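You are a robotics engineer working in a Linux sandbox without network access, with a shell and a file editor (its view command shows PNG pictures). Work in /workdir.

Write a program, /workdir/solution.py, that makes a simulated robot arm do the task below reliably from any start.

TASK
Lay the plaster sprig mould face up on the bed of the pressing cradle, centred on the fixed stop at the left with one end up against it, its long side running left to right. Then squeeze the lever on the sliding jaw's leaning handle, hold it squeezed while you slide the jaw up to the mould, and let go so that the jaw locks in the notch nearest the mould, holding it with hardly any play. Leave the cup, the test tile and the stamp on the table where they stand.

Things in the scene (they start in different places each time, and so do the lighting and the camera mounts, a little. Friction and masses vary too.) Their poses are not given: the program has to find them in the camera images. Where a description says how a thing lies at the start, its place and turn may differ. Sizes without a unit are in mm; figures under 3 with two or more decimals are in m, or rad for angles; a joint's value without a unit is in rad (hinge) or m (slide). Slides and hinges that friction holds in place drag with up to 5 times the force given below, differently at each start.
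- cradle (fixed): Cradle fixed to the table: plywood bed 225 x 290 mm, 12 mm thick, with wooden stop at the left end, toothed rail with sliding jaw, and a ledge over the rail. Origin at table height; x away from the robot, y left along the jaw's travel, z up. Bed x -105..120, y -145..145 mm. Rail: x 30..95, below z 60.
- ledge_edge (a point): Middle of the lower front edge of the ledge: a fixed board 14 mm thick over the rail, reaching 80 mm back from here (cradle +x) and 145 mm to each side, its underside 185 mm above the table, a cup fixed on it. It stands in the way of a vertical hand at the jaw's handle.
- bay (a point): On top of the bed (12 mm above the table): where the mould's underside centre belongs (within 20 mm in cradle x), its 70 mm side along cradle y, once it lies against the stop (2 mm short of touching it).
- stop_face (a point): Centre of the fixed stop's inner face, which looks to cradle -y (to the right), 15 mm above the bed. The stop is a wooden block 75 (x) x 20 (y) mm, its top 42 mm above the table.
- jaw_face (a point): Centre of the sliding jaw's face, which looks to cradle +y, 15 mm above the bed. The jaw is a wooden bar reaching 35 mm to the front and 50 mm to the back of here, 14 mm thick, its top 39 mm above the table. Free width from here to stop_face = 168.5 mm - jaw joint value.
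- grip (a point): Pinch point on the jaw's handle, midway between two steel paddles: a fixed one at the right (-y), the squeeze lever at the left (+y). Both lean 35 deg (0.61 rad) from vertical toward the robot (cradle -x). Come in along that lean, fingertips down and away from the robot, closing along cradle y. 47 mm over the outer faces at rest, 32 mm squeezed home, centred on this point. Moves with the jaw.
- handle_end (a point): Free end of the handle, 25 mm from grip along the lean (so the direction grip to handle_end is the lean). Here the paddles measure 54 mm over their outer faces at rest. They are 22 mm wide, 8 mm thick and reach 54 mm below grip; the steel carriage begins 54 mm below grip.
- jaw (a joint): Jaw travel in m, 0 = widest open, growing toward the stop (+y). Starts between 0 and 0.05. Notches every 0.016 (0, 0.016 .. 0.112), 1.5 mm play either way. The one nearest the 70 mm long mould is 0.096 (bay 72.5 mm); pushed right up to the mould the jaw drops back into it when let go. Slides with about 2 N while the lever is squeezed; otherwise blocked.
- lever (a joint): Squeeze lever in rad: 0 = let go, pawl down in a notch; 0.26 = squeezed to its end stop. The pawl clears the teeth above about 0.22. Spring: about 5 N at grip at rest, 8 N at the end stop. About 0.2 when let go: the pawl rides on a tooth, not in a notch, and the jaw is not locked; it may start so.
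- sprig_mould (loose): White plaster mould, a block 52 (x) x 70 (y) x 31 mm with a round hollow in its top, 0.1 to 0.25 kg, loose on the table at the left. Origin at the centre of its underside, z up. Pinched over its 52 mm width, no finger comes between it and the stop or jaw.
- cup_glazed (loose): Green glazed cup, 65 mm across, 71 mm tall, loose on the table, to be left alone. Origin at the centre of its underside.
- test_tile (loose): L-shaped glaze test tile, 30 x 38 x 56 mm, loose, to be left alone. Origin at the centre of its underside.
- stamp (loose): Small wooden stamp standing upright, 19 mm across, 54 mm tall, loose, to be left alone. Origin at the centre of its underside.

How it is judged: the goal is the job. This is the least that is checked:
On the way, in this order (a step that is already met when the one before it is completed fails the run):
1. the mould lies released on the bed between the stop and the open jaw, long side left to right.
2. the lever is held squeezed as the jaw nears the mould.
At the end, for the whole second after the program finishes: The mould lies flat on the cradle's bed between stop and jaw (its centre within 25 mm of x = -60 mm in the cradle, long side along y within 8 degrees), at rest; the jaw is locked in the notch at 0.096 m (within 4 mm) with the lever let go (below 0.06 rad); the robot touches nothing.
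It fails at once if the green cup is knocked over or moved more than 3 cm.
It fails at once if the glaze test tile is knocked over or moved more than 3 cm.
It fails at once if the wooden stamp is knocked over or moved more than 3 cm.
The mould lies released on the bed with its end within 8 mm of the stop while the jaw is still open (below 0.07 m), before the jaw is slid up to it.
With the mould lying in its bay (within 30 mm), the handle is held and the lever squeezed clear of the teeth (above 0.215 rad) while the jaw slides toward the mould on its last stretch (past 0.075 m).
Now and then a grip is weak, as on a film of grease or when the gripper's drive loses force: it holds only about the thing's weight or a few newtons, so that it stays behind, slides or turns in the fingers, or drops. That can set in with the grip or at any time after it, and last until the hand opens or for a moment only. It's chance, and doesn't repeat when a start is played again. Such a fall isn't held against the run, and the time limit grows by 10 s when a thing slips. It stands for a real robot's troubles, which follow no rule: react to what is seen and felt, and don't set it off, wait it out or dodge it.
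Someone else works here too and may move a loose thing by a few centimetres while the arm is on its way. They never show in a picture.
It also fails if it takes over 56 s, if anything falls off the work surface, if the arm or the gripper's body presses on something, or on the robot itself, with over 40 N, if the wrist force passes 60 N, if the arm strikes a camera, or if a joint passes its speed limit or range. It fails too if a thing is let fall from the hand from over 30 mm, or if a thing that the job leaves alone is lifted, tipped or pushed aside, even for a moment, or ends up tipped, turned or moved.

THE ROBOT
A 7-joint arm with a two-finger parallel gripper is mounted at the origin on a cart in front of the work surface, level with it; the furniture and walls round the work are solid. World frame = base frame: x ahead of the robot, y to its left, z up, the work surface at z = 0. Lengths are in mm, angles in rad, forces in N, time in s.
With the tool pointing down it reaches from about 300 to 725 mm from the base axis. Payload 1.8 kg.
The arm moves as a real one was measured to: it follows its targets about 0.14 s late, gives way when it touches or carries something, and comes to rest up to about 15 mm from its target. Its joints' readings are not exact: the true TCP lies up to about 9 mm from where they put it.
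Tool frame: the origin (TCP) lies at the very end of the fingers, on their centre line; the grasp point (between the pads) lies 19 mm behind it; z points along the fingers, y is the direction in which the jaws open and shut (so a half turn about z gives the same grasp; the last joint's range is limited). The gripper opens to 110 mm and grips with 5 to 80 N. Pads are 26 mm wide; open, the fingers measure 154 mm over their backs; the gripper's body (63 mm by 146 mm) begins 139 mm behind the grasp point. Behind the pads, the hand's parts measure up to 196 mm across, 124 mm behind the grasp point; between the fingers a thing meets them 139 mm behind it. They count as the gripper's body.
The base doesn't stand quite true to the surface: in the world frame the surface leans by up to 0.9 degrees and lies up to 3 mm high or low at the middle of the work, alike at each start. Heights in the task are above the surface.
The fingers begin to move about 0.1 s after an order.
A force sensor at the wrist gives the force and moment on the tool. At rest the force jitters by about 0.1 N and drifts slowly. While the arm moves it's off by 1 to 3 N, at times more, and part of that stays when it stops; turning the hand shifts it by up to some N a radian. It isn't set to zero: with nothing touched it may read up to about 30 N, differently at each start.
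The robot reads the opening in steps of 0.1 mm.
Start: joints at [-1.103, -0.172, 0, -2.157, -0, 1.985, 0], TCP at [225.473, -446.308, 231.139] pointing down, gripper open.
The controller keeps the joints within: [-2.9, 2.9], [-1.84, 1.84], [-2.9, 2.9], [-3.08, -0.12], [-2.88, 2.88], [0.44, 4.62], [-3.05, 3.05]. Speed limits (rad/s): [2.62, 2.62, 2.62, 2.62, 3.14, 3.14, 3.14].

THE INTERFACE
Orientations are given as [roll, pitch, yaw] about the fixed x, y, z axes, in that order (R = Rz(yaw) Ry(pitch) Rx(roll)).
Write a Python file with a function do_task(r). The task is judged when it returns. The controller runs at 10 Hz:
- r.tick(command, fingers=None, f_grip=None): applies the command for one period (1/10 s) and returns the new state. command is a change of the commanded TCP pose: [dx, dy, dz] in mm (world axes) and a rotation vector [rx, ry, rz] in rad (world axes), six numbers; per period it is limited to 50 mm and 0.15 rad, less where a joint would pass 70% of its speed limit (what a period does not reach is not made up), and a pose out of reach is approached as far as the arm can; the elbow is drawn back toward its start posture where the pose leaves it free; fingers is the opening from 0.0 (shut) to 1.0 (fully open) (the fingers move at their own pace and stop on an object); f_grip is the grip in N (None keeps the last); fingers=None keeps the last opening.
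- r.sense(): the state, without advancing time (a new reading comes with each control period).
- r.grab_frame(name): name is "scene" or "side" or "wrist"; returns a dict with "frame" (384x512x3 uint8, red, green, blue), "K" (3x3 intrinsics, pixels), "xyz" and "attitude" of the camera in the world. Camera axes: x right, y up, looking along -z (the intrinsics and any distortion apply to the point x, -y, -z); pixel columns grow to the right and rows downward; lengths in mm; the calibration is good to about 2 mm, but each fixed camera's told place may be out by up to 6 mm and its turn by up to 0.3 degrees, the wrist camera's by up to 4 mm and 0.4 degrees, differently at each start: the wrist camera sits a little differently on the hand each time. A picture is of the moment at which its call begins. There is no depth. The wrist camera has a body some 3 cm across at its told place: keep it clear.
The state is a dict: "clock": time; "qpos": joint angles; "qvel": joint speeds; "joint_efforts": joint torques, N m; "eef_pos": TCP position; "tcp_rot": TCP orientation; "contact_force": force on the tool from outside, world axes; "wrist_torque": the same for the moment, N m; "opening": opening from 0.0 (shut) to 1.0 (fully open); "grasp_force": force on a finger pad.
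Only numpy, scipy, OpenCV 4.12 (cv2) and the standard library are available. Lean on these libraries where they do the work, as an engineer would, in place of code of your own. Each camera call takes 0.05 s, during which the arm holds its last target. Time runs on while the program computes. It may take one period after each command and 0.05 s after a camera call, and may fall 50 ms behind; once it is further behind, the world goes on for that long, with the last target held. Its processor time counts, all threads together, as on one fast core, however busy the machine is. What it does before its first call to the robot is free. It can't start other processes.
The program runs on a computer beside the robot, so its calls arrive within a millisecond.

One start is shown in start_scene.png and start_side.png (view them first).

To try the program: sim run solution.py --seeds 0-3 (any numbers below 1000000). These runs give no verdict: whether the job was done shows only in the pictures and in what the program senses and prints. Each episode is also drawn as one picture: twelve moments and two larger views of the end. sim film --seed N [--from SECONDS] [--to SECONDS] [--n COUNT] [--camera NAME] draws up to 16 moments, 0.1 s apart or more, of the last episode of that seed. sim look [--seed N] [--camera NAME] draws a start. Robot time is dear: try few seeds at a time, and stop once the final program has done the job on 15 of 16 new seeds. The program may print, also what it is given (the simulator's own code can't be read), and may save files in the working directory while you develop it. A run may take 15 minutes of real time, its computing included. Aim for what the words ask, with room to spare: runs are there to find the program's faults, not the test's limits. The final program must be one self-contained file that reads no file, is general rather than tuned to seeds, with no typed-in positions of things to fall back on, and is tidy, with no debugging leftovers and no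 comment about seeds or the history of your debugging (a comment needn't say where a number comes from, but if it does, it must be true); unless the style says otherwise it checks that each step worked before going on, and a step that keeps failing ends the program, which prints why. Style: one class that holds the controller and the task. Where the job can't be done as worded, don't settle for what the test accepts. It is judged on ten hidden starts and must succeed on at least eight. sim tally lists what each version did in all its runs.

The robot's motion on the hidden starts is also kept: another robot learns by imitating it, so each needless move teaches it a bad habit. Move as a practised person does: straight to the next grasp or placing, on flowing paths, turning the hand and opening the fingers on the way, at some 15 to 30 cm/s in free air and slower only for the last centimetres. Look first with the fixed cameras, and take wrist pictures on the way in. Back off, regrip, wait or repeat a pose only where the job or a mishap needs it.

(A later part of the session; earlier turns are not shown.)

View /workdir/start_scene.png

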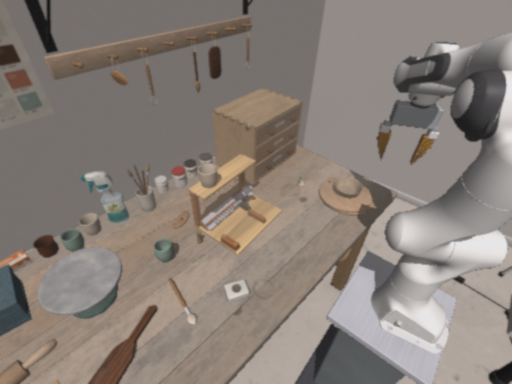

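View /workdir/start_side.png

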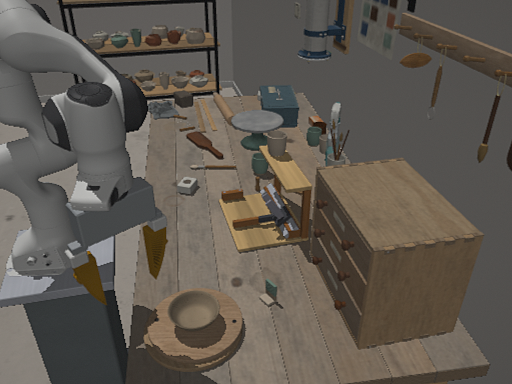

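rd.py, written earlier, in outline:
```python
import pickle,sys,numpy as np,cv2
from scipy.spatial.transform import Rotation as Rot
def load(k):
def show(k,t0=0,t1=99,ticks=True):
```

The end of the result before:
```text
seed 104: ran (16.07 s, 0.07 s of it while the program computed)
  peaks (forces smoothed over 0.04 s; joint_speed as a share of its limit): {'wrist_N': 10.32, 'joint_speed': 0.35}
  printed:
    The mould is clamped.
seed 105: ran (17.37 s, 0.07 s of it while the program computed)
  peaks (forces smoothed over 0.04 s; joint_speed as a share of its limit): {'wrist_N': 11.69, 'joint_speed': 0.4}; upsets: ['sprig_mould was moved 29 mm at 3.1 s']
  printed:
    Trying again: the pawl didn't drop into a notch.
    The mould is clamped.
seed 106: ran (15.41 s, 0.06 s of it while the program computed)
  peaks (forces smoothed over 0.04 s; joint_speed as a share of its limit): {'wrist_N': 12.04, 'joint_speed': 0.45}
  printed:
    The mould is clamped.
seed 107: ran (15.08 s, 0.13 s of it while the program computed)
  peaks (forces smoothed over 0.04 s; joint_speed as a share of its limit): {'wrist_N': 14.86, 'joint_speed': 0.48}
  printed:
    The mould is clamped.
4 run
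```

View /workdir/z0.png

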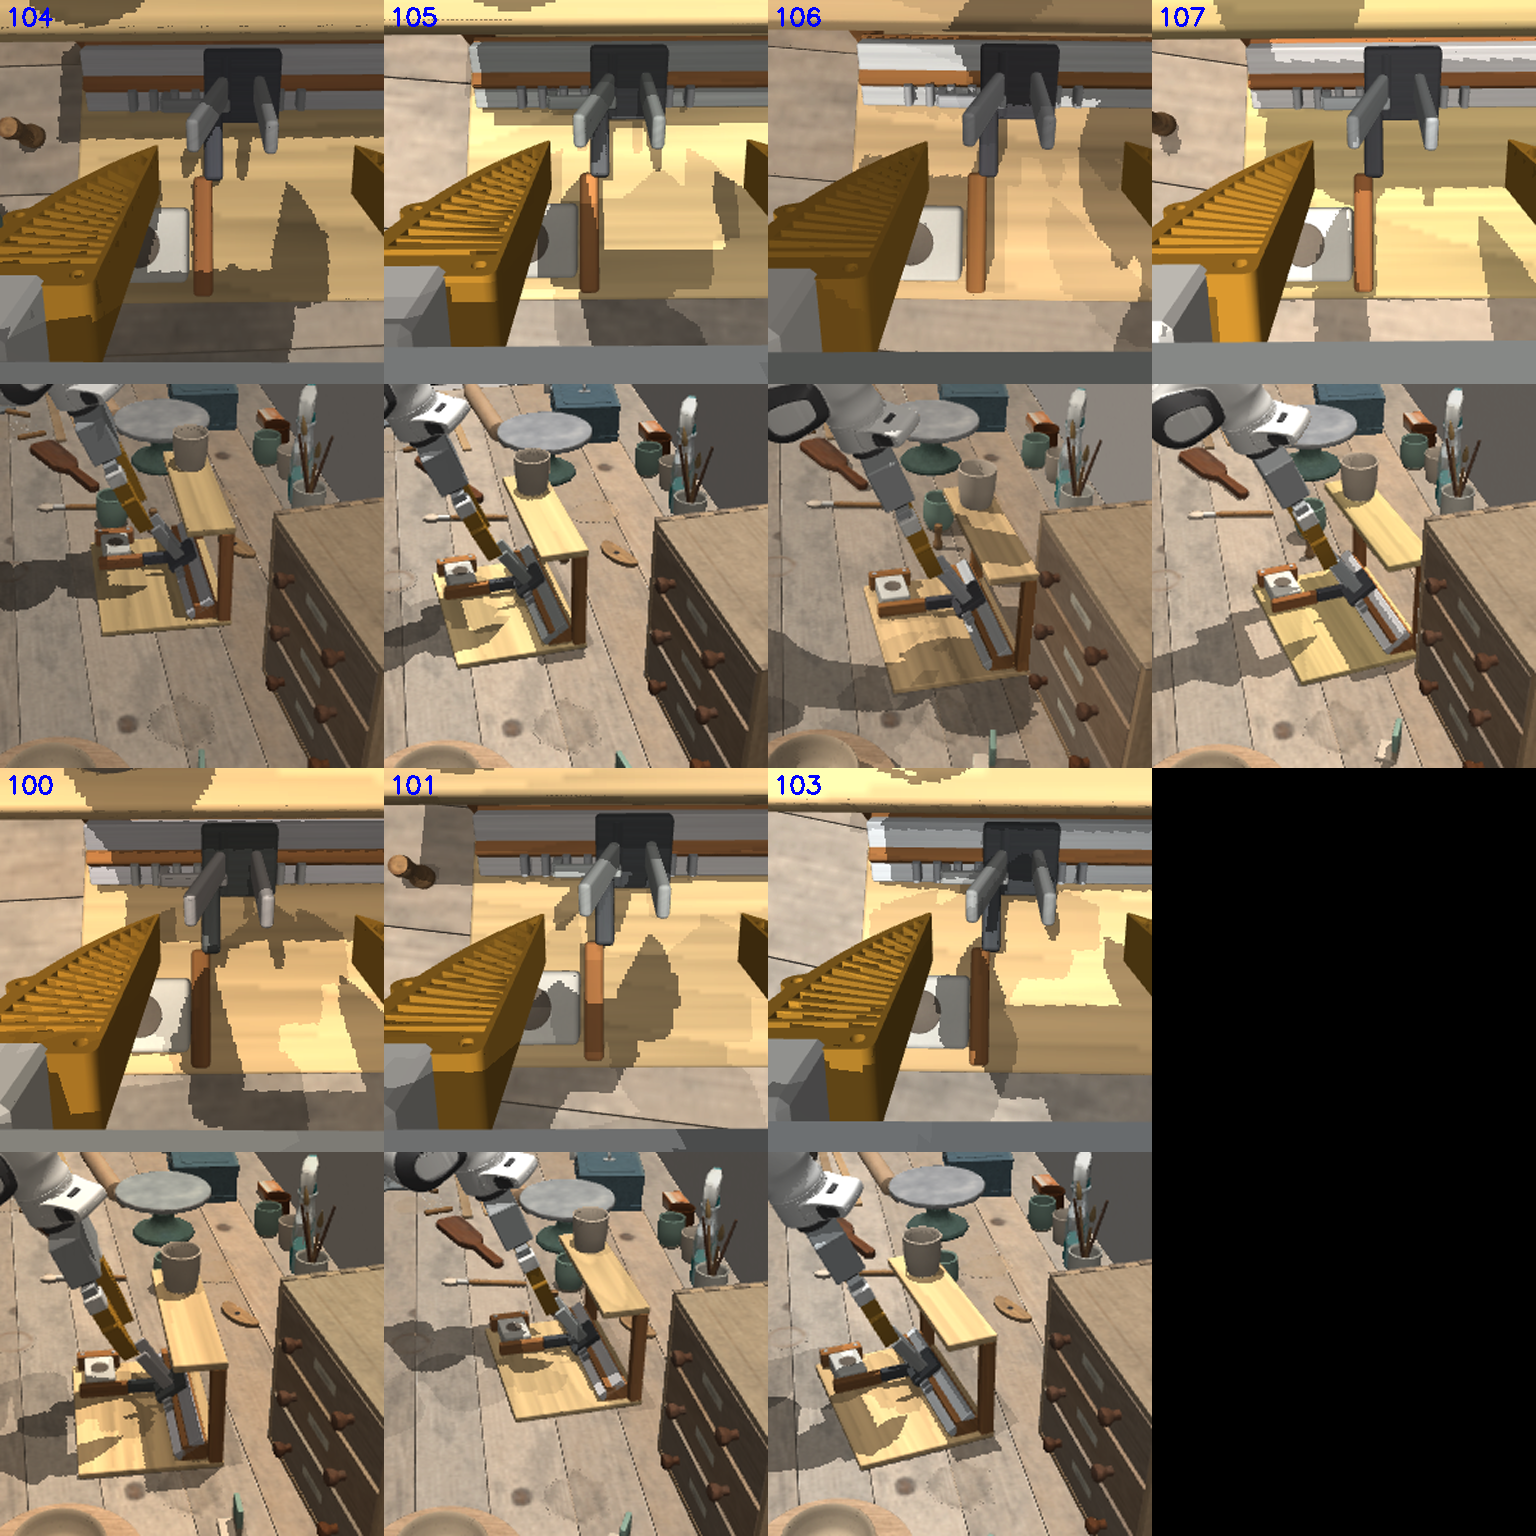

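```bash
cd /workdir && sim film --seed 105 --from 13.1 --to 14.6 --n 16 --camera wrist; python3 - <<'E'
import rd
for k in (1,2,3,5,6,8,9,10):
    T=rd.load(k)['ticks'];lg=[t for t in T if 'let_go' in t['who']][-5:]
    print(k,[('%.1f'%(t['opening']*110),'%.1f'%t['grasp_force']) for t in lg])
E
```

View /workdir/pics/part_5_105.png

```text
picture: /workdir/pics/part_5_105.png
1 [('29.6', '30.0'), ('37.0', '4.1'), ('43.1', '1.5'), ('49.2', '1.6'), ('75.8', '0.0')]
2 [('30.1', '30.4'), ('37.1', '4.9'), ('43.1', '2.0'), ('49.2', '1.8'), ('75.8', '0.0')]
3 [('29.7', '30.1'), ('37.0', '4.5'), ('43.1', '2.7'), ('49.2', '1.8'), ('75.8', '0.0')]
5 [('29.7', '30.1'), ('37.0', '5.1'), ('43.2', '3.1'), ('49.2', '1.9'), ('75.8', '0.0')]
6 [('30.0', '30.2'), ('37.0', '5.0'), ('43.1', '1.7'), ('49.2', '1.8'), ('75.8', '0.0')]
8 [('29.3', '30.0'), ('36.8', '5.1'), ('43.1', '1.6'), ('49.1', '1.6'), ('75.8', '0.0')]
9 [('29.8', '30.1'), ('37.0', '4.4'), ('43.2', '3.2'), ('49.1', '1.3'), ('75.8', '0.0')]
10 [('29.7', '30.1'), ('37.0', '4.7'), ('43.1', '1.8'), ('49.1', '1.8'), ('75.8', '0.0')]
```

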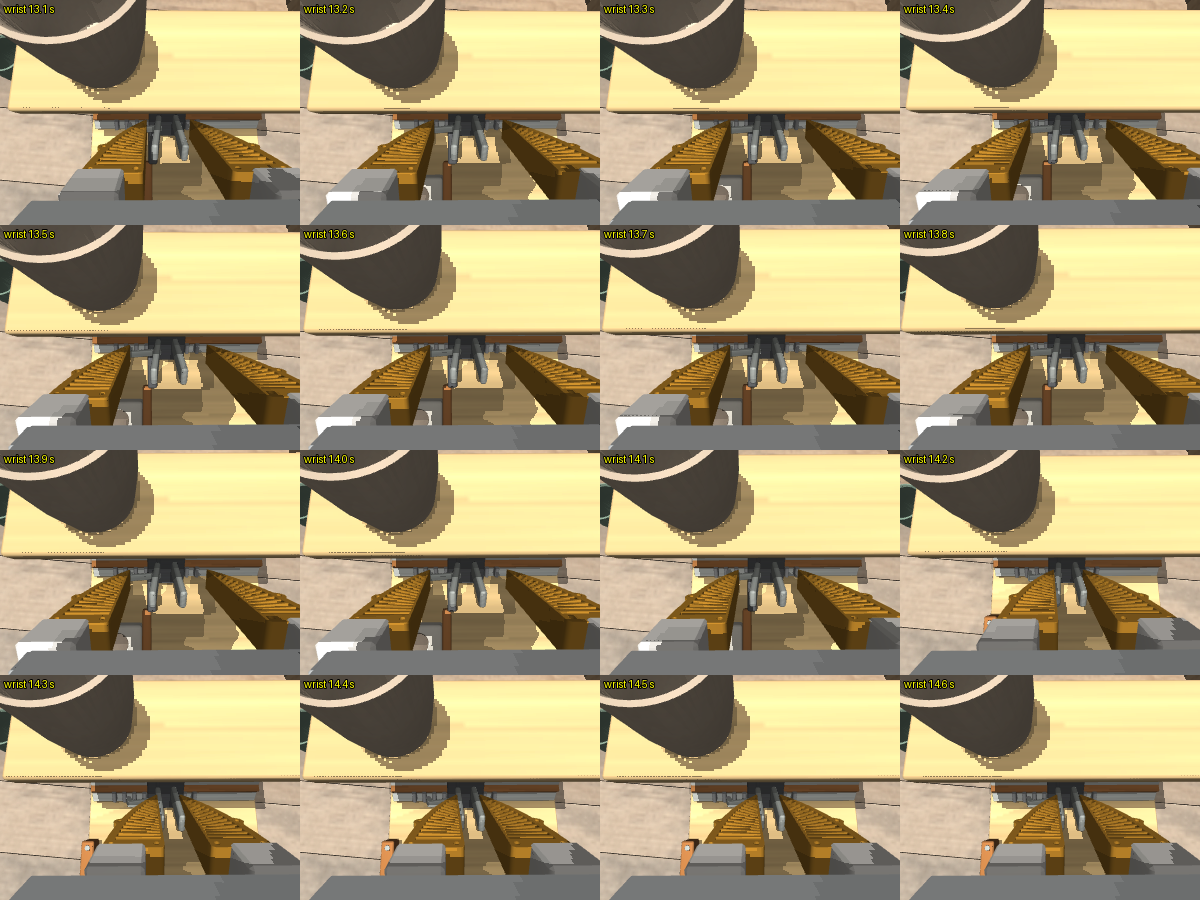

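```bash
cd /workdir && sim film --seed 105 --from 11.7 --to 13.2 --n 16 --camera wrist; python3 - <<'E'
import cv2,numpy as np
a=cv2.imread('pics/part_6_105.png');t=[a[r*225+90:r*225+200,c*300+100:c*300+230] for r in range(4) for c in range(4)]
t=[cv2.resize(x,None,fx=2.9,fy=2.9,interpolation=cv2.INTER_CUBIC) for x in t]
cv2.imwrite('z1.png',np.vstack([np.hstack(t[i:i+4]) for i in range(0,16,4)]))
import rd
for k in (2,6,10):
    T=rd.load(k)['ticks'];i=[i for i,t in enumerate(T) if 'let_go' in t['who']][0];rd.show(k,T[i-7]['clock'],T[i+4]['clock'])
E
```

View /workdir/z1.png

```text
picture: /workdir/pics/part_6_105.png
12.45 nudge/slide_jaw            [40.8  2.6 89.7] e [  5.3 -22.8  -1.4] tr [11.7  0.9  1.6] F [ 0.0 -5.9 -0.2] w 29.9 g 30.2 yaw -7
12.55 nudge/slide_jaw            [40.8  6.5 89.7] e [  5.2 -21.5  -1.4] tr [11.7  0.9  1.6] F [-0.0 -6.5 -0.6] w 29.9 g 30.2 yaw -7
12.65 nudge/slide_jaw            [40.7  8.9 89.6] e [  5.2 -21.6  -1.4] tr [11.7  0.9  1.6] F [-0.4 -6.3  0.0] w 29.9 g 30.2 yaw -7
12.75 nudge/slide_jaw            [40.7 10.8 89.6] e [  5.2 -22.1  -1.4] tr [11.7  0.9  1.6] F [ 0.1 -6.0 -0.0] w 29.9 g 30.2 yaw -7
12.85 nudge/slide_jaw            [40.7 12.2 89.6] e [  5.1 -23.3  -1.4] tr [11.7  0.9  1.6] F [-0.6 -7.5 -0.1] w 29.9 g 30.3 yaw -7
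12.95 nudge/slide_jaw            [40.7 12.2 89.6] e [  5.1 -25.8  -1.4] tr [11.7  0.9  1.6] F [-0.3 -9.1 -0.1] w 30.0 g 30.3 yaw -7
13.05 nudge/slide_jaw            [40.7 12.2 89.6] e [  5.1 -28.3  -1.5] tr [11.7  0.9  1.6] F [-0.5 -9.5  0.0] w 30.1 g 30.4 yaw -7
13.15 nudge/let_go_of_handle     [40.7 11.9 89.5] e [ 0.0 -0.3 -0.0] tr [11.7  0.9  1.6] F [-3.3 -4.1  1.5] w 30.1 g 30.4 yaw -7
13.25 nudge/let_go_of_handle     [40.9 14.6 89.4] e [ 0.2  2.5 -0.1] tr [11.7  0.9  1.6] F [-2.4  1.8  1.6] w 37.1 g 4.9 yaw -7
13.35 nudge/let_go_of_handle     [42.0 16.2 89.2] e [ 1.3  4.0 -0.4] tr [11.7  0.9  1.6] F [-0.3  3.9 -1.9] w 43.1 g 2.0 yaw -7
13.45 nudge/let_go_of_handle     [42.8 18.4 88.6] e [ 2.1  6.3 -1.0] tr [11.7  0.9  1.6] F [-0.0  3.8 -1.6] w 49.2 g 1.8 yaw -7
13.55 nudge/let_go_of_handle     [43.6 19.4 88.3] e [ 2.9  7.3 -1.3] tr [11.7  0.9  1.6] F [-0.1  1.2 -0.4] w 75.8 g 0.0 yaw -7
13.12 nudge/slide_jaw            [41.5 13.1 86.9] e [  3.7 -15.0   0.4] tr [10.9 -2.8  2.2] F [-1.2 -5.5  0.7] w 29.8 g 30.0 yaw -8
13.22 nudge/slide_jaw            [41.5 15.3 86.9] e [  3.7 -15.4   0.4] tr [10.9 -2.8  2.2] F [-0.9 -5.7  0.4] w 29.8 g 30.1 yaw -8
13.32 nudge/slide_jaw            [41.5 16.8 86.9] e [  3.7 -16.4   0.4] tr [10.9 -2.8  2.2] F [-0.8 -5.8 -0.1] w 29.8 g 30.1 yaw -8
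13.42 nudge/slide_jaw            [41.5 18.3 86.9] e [  3.6 -17.4   0.4] tr [10.9 -2.8  2.2] F [-0.5 -6.0 -0.2] w 29.9 g 30.1 yaw -8
13.52 nudge/slide_jaw            [41.5 19.2 86.9] e [  3.6 -19.0   0.4] tr [10.9 -2.8  2.2] F [-1.5 -7.1  0.8] w 29.9 g 30.1 yaw -8
13.62 nudge/slide_jaw            [41.5 19.2 86.9] e [  3.6 -21.5   0.4] tr [10.9 -2.8  2.2] F [-1.2 -8.4 -0.0] w 30.0 g 30.1 yaw -8
13.72 nudge/slide_jaw            [41.5 19.2 86.9] e [  3.6 -24.0   0.3] tr [10.9 -2.8  2.2] F [-0.9 -9.5  0.1] w 30.0 g 30.2 yaw -8
13.82 nudge/let_go_of_handle     [41.5 19.0 86.8] e [-0.0 -0.2 -0.0] tr [0.0 0.0 2.2] F [-2.4 -5.0  0.5] w 30.0 g 30.2 yaw -8
13.92 nudge/let_go_of_handle     [41.4 21.3 86.8] e [-0.1  2.2 -0.0] tr [0.0 0.0 2.2] F [ 1.7  1.4 -2.5] w 37.0 g 5.0 yaw -8
14.02 nudge/let_go_of_handle     [41.7 22.9 87.1] e [0.2 3.7 0.3] tr [0.0 0.0 2.2] F [ 0.6  3.7 -1.4] w 43.1 g 1.7 yaw -8
14.12 nudge/let_go_of_handle     [41.9 24.0 87.3] e [0.4 4.9 0.5] tr [0.0 0.0 2.2] F [ 0.2  3.6 -1.6] w 49.2 g 1.8 yaw -8
14.22 nudge/let_go_of_handle     [42.0 24.5 87.4] e [0.5 5.3 0.6] tr [0.0 0.0 2.2] F [-0.7 -0.1 -0.3] w 75.8 g 0.0 yaw -8
17.20 nudge/slide_jaw            [ 40.6 -13.3  93.0] e [  4.4 -35.4   1.5] tr [11.0 -0.5  4.1] F [-0.7 -5.5  1.0] w 29.7 g 30.1 yaw -3
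17.30 nudge/slide_jaw            [40.4  0.9 93.0] e [  4.2 -28.6   1.6] tr [11.0 -0.5  4.1] F [-0.2 -5.3  0.3] w 29.7 g 30.1 yaw -3
17.40 nudge/slide_jaw            [40.2 12.0 93.1] e [  4.1 -21.9   1.6] tr [11.0 -0.5  4.1] F [-0.5 -4.3  0.5] w 29.7 g 30.1 yaw -3
17.50 nudge/slide_jaw            [40.1 18.6 93.1] e [  4.0 -17.8   1.6] tr [11.0 -0.5  4.1] F [ 0.2 -4.6  0.7] w 29.6 g 30.1 yaw -3
17.60 nudge/slide_jaw            [40.0 21.4 93.1] e [  4.0 -17.5   1.6] tr [11.0 -0.5  4.1] F [-0.4 -6.0  0.5] w 29.7 g 30.2 yaw -3
17.70 nudge/slide_jaw            [40.1 21.4 93.1] e [  4.0 -20.0   1.6] tr [11.0 -0.5  4.1] F [-0.4 -6.3  0.3] w 29.7 g 30.1 yaw -3
17.80 nudge/slide_jaw            [40.1 21.4 93.1] e [  4.0 -22.4   1.6] tr [11.0 -0.5  4.1] F [-0.5 -7.2  0.7] w 29.7 g 30.1 yaw -3
17.90 nudge/let_go_of_handle     [40.1 21.2 93.1] e [ 0.0 -0.2 -0.0] tr [ 0.0 -0.0  4.1] F [-1.3 -3.3  0.3] w 29.7 g 30.1 yaw -3
18.00 nudge/let_go_of_handle     [39.9 23.5 93.1] e [-0.2  2.1 -0.0] tr [ 0.0 -0.0  4.1] F [ 2.3  1.6 -2.7] w 37.0 g 4.7 yaw -3
18.10 nudge/let_go_of_handle     [39.7 25.5 93.1] e [-0.3  4.1 -0.0] tr [ 0.0 -0.0  4.1] F [ 1.9  3.8 -2.0] w 43.1 g 1.8 yaw -3
18.20 nudge/let_go_of_handle     [39.6 27.1 93.1] e [-0.4  5.7  0.0] tr [ 0.0 -0.0  4.1] F [ 2.3  3.8 -1.9] w 49.1 g 1.8 yaw -3
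18.30 nudge/let_go_of_handle     [39.6 27.2 93.1] e [-0.4  5.7  0.0] tr [ 0.0 -0.0  4.1] F [ 0.5  0.7 -0.0] w 75.8 g 0.0 yaw -3
```

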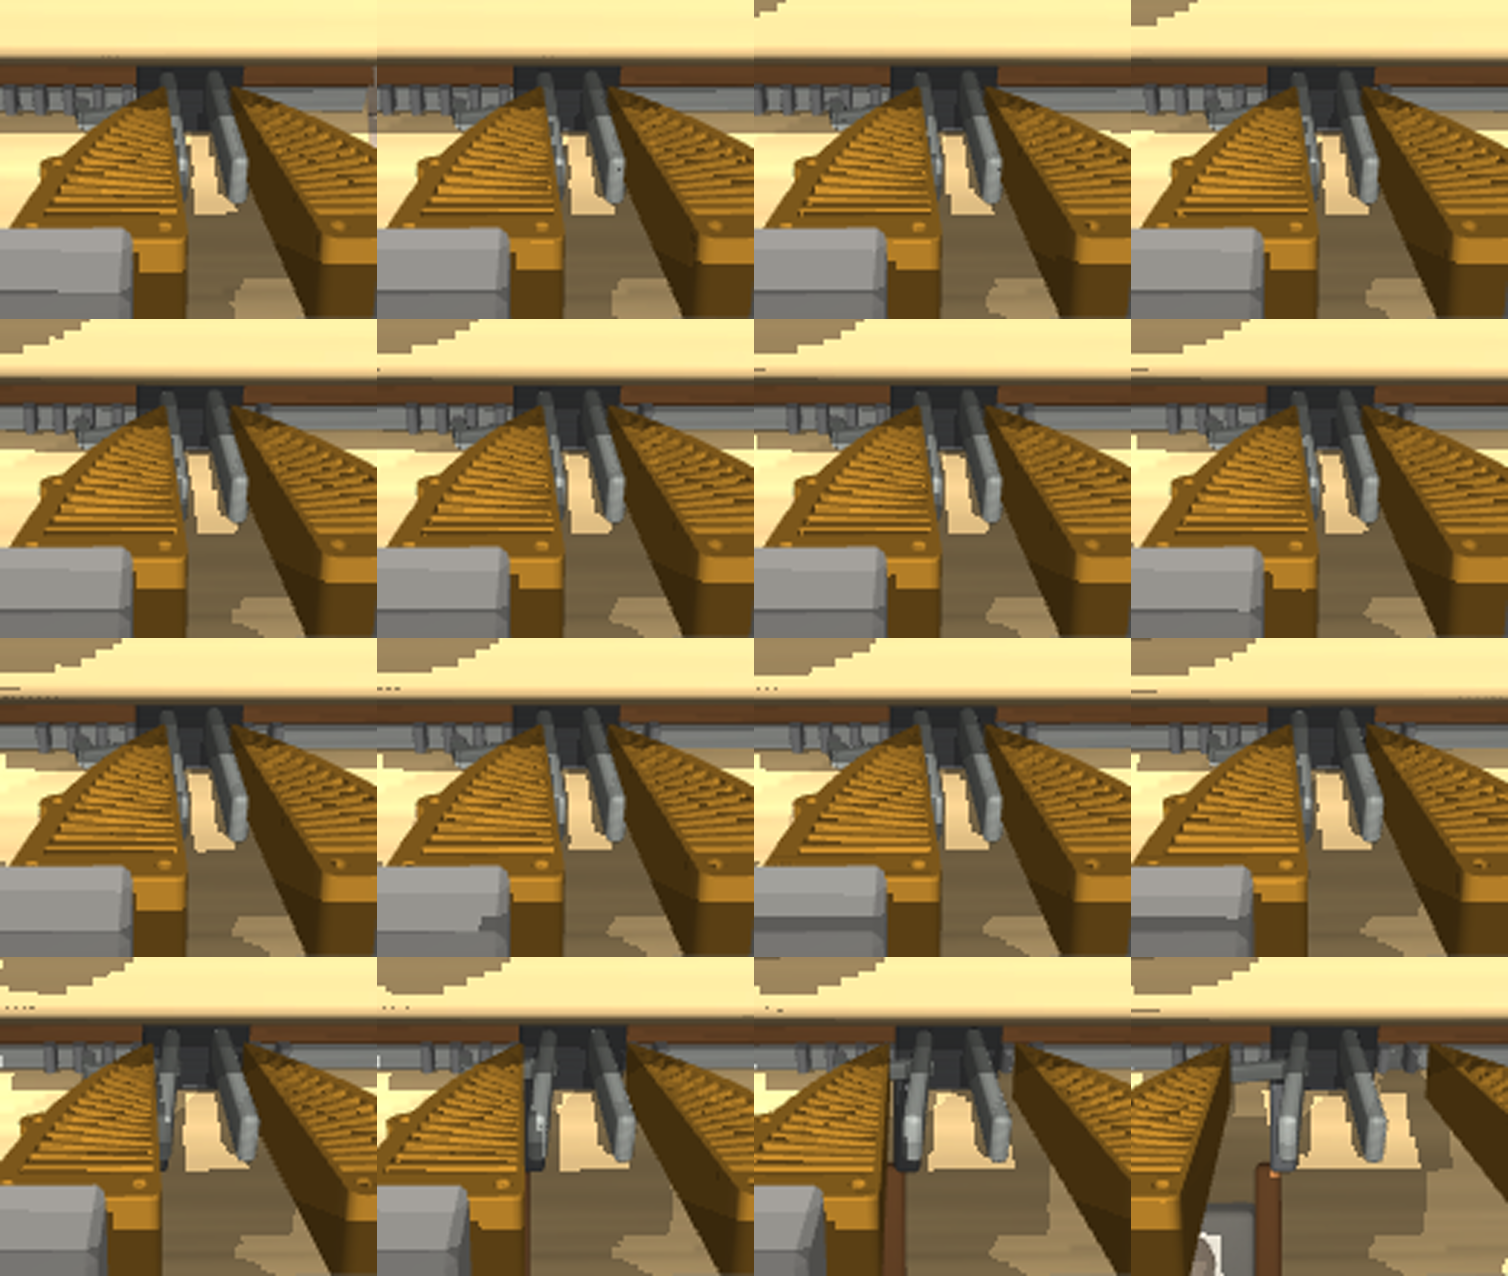

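```bash
cd /workdir && sim film --seed 105 --from 14.9 --to 16.4 --n 16 --camera wrist; python3 - <<'E'
import cv2,numpy as np
def tiles(f):
    a=cv2.imread(f);return [cv2.resize(a[r*225+100:r*225+200,c*300+110:c*300+210],None,fx=3.8,fy=3.8,interpolation=cv2.INTER_CUBIC) for r in range(4) for c in range(4)]
a=tiles('pics/part_5_105.png');b=tiles('pics/part_7_105.png')
t=[a[0],a[1],a[2],a[9]]+b[2:14]
cv2.imwrite('z1.png',np.vstack([np.hstack(t[i:i+4]) for i in range(0,16,4)]))
E
```

View /workdir/z1.png

```text
picture: /workdir/pics/part_7_105.png
```

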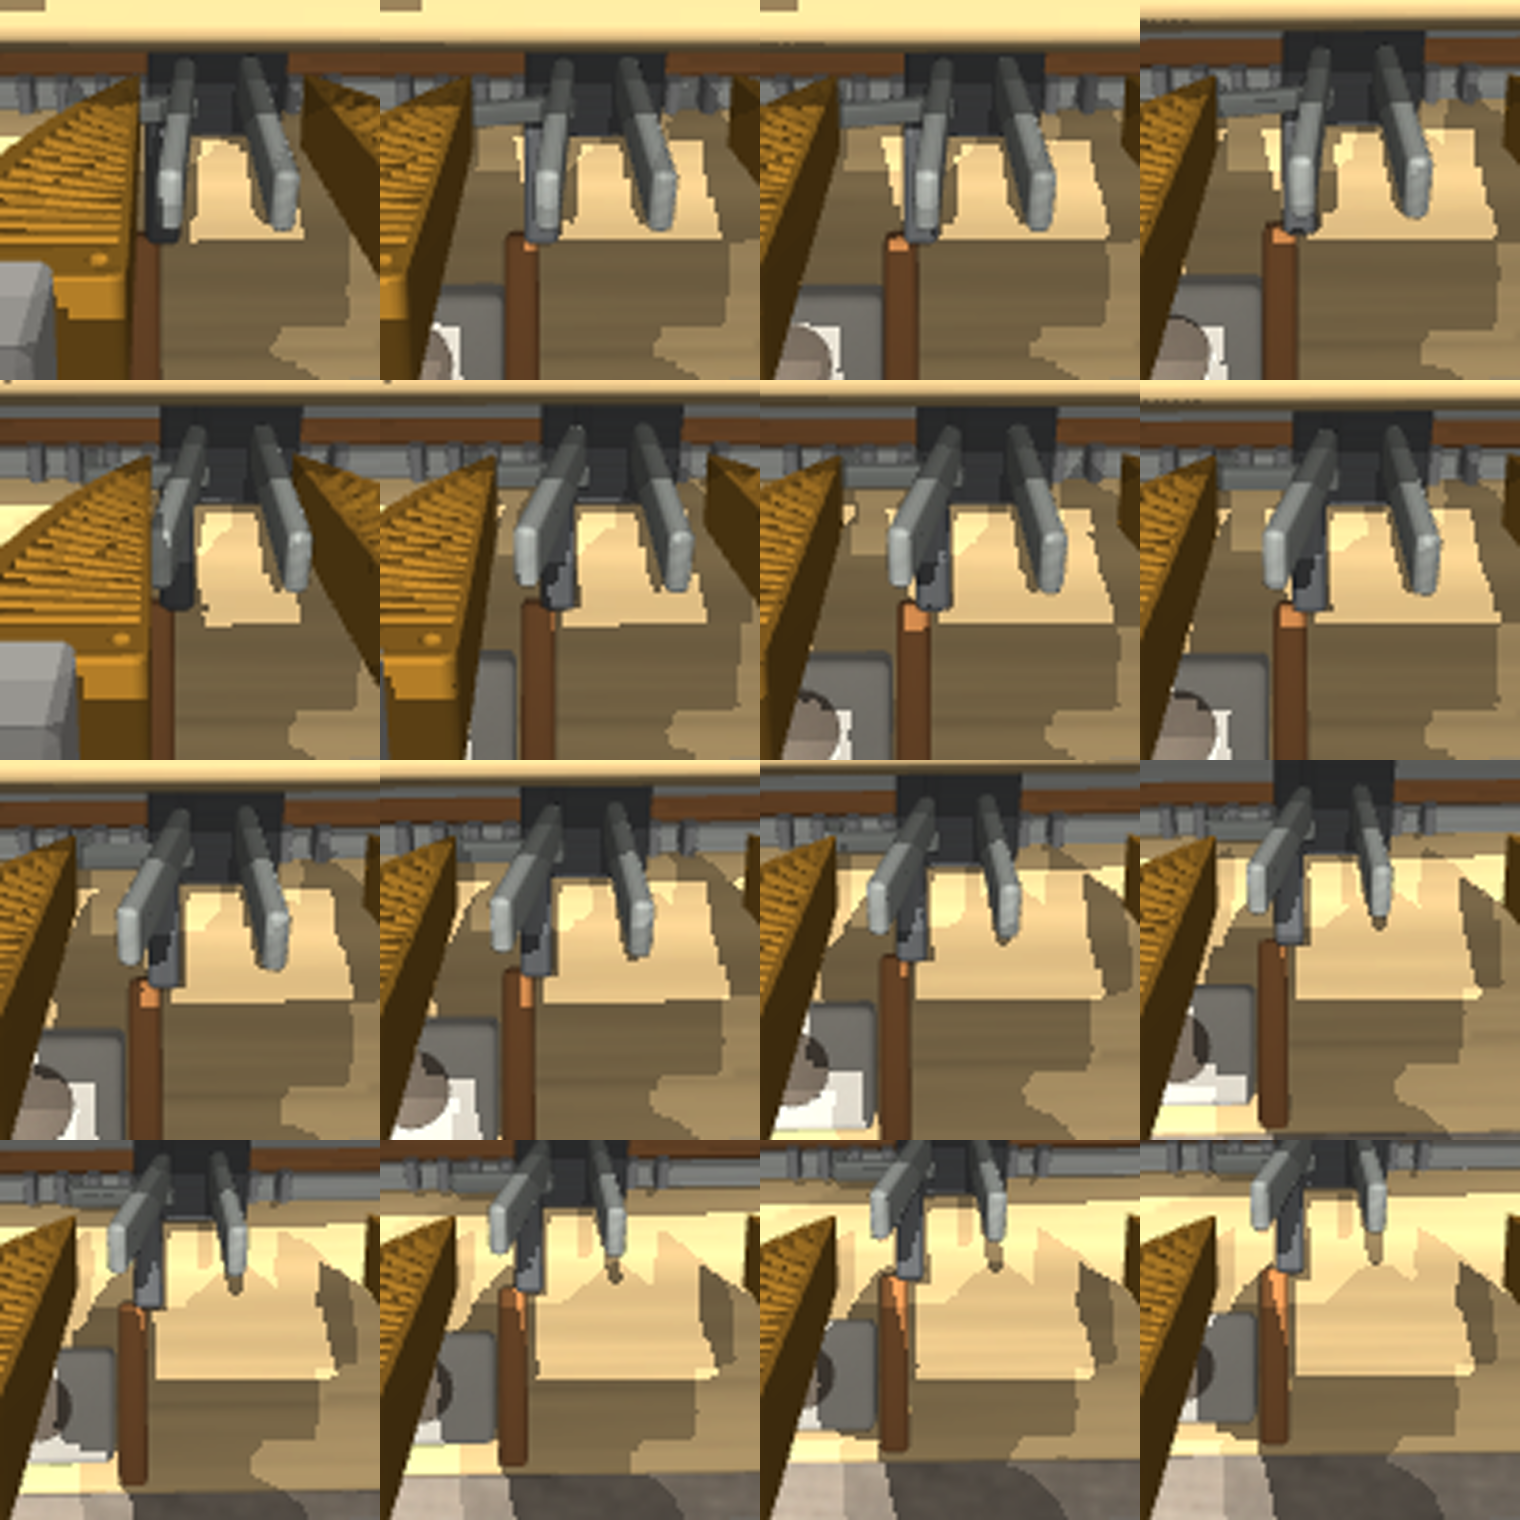

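```bash
cd /workdir && cat > rel.py <<'E'

class MouldClamper(MouldClamper):
    def lock_jaw(self):
        V={'slow':[(0,38),(0,44),(0,50),(0,100),(0,100)],'quick':[(0,100),(0,100),(0,100),(0,100)],
           'bias':[(-4,38),(-4,44),(0,50),(0,56),(0,62),(0,100)],'bias2':[(-8,40),(-4,50),(0,58),(0,100),(0,100)]}
        self.take_handle()
        for n,name in enumerate(['slow','quick','bias','bias2']*4):
            if self.state['clock']>50: break
            if n: self.close_fingers(HANDLE_GRIP); self.ease_off(); [self.nudge([0,5,0]) for _ in range(3)]
            f=self.slide_jaw(); j=self.jaw; self.ease_off(); e0=self.tips[1]+self.opening/2; out=[]
            for dy,w in V[name]:
                self.nudge([0,dy,0],w); out.append('%.0f/%.1f/%.1f'%(self.opening,self.tips[1]+self.opening/2-e0,self.state['grasp_force']))
            self.nudge([0,0,0],100); self.robot.grab_frame('wrist'); print(name,f,'%.1f'%j,*out)
E
cat solution.py devtail.py rel.py > dev.py; sim run dev.py --seeds 105; python3 - <<'E'
import rd,cv2,numpy as np
L=rd.load(12);T=L['ticks'];i0=[i for i,t in enumerate(T) if 'slide' in t['who']][0]
t=[cv2.resize(f['frame'][170:340,190:360,::-1],None,fx=2.2,fy=2.2,interpolation=cv2.INTER_CUBIC) for f in L['frames'] if f['tick']>i0]
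t+=[t[0]*0]*(-len(t)%4);cv2.imwrite('z1.png',np.vstack([np.hstack(t[i:i+4]) for i in range(0,len(t),4)]))
E
```

View /workdir/z1.png

```text
seed 105: ran (41.65 s)
  peaks (forces smoothed over 0.04 s; joint_speed as a share of its limit): {'wrist_N': 16.46, 'joint_speed': 0.4}; upsets: ['sprig_mould was moved 29 mm at 3.0 s']
  printed:
    /workdir/runs/r012.pkl
    slow None 99.2 30/-0.5/30.3 37/6.1/5.5 43/10.2/0.0 49/12.0/0.0 76/24.0/0.0
    quick None 99.2 29/-0.5/30.1 55/16.0/0.0 91/34.1/0.0 99/37.1/0.0
    bias None 99.2 29/-0.6/30.2 37/6.1/5.2 43/8.8/1.2 49/9.0/0.9 55/9.4/0.3 61/11.7/1.6
    bias2 None 99.2 29/-0.5/30.2 38/6.5/2.6 48/9.7/2.5 57/11.8/1.7 84/24.5/0.0
    slow None 98.6 29/0.1/30.1 37/7.0/6.6 43/10.6/0.7 49/14.0/1.7 76/27.3/0.0
    quick None 99.1 29/-0.4/30.2 55/15.2/0.0 91/32.3/0.0 99/35.7/0.0
    bias None 95.6 29/0.0/30.1 37/6.6/4.5 43/10.2/2.4 49/13.2/2.2 55/15.8/2.0 61/17.8/1.8
    bias2 None 97.6 28/-0.2/30.1 38/6.5/2.7 48/11.2/2.3 57/14.2/2.1 84/26.0/0.0
    slow None 97.4 28/-0.2/30.1 37/7.0/6.2 43/12.0/2.2 49/15.8/2.0 76/28.8/0.0
    quick None 96.4 28/-0.2/30.1 54/15.7/1.7 90/34.3/0.0 99/37.5/0.0
    bias None 98.2 28/-0.4/30.1 37/6.5/3.9 43/10.5/2.4 49/12.7/1.8 55/14.5/1.8 61/16.9/1.9
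    bias2 None 99.4 27/-0.5/30.1 38/6.7/2.9 48/10.1/2.0 57/12.9/1.8 84/25.4/0.0
    slow the jaw stopped at 106 mm, not at the mould 105.8 0/4.2/0.2 26/16.9/0.0 42/23.7/0.0 49/26.3/0.1 76/39.7/0.0
    quick the jaw stopped at 108 mm, not at the mould 108.3 0/4.3/0.0 26/17.6/0.5 66/36.4/0.7 95/49.8/0.0
    bias the jaw stopped at 113 mm, not at the mould 112.7 0/4.0/0.0 26/15.6/0.9 42/20.3/0.0 49/20.3/0.0 55/21.8/0.2 61/24.8/0.2
    bias2 the jaw stopped at 112 mm, not at the mould 111.9 0/3.3/0.0 26/13.5/0.5 47/19.0/0.0 56/19.8/0.1 84/32.2/0.0
    The mould is clamped.
seed 105 drawn, picture: /workdir/pics/film_38_105.png
1 run
```

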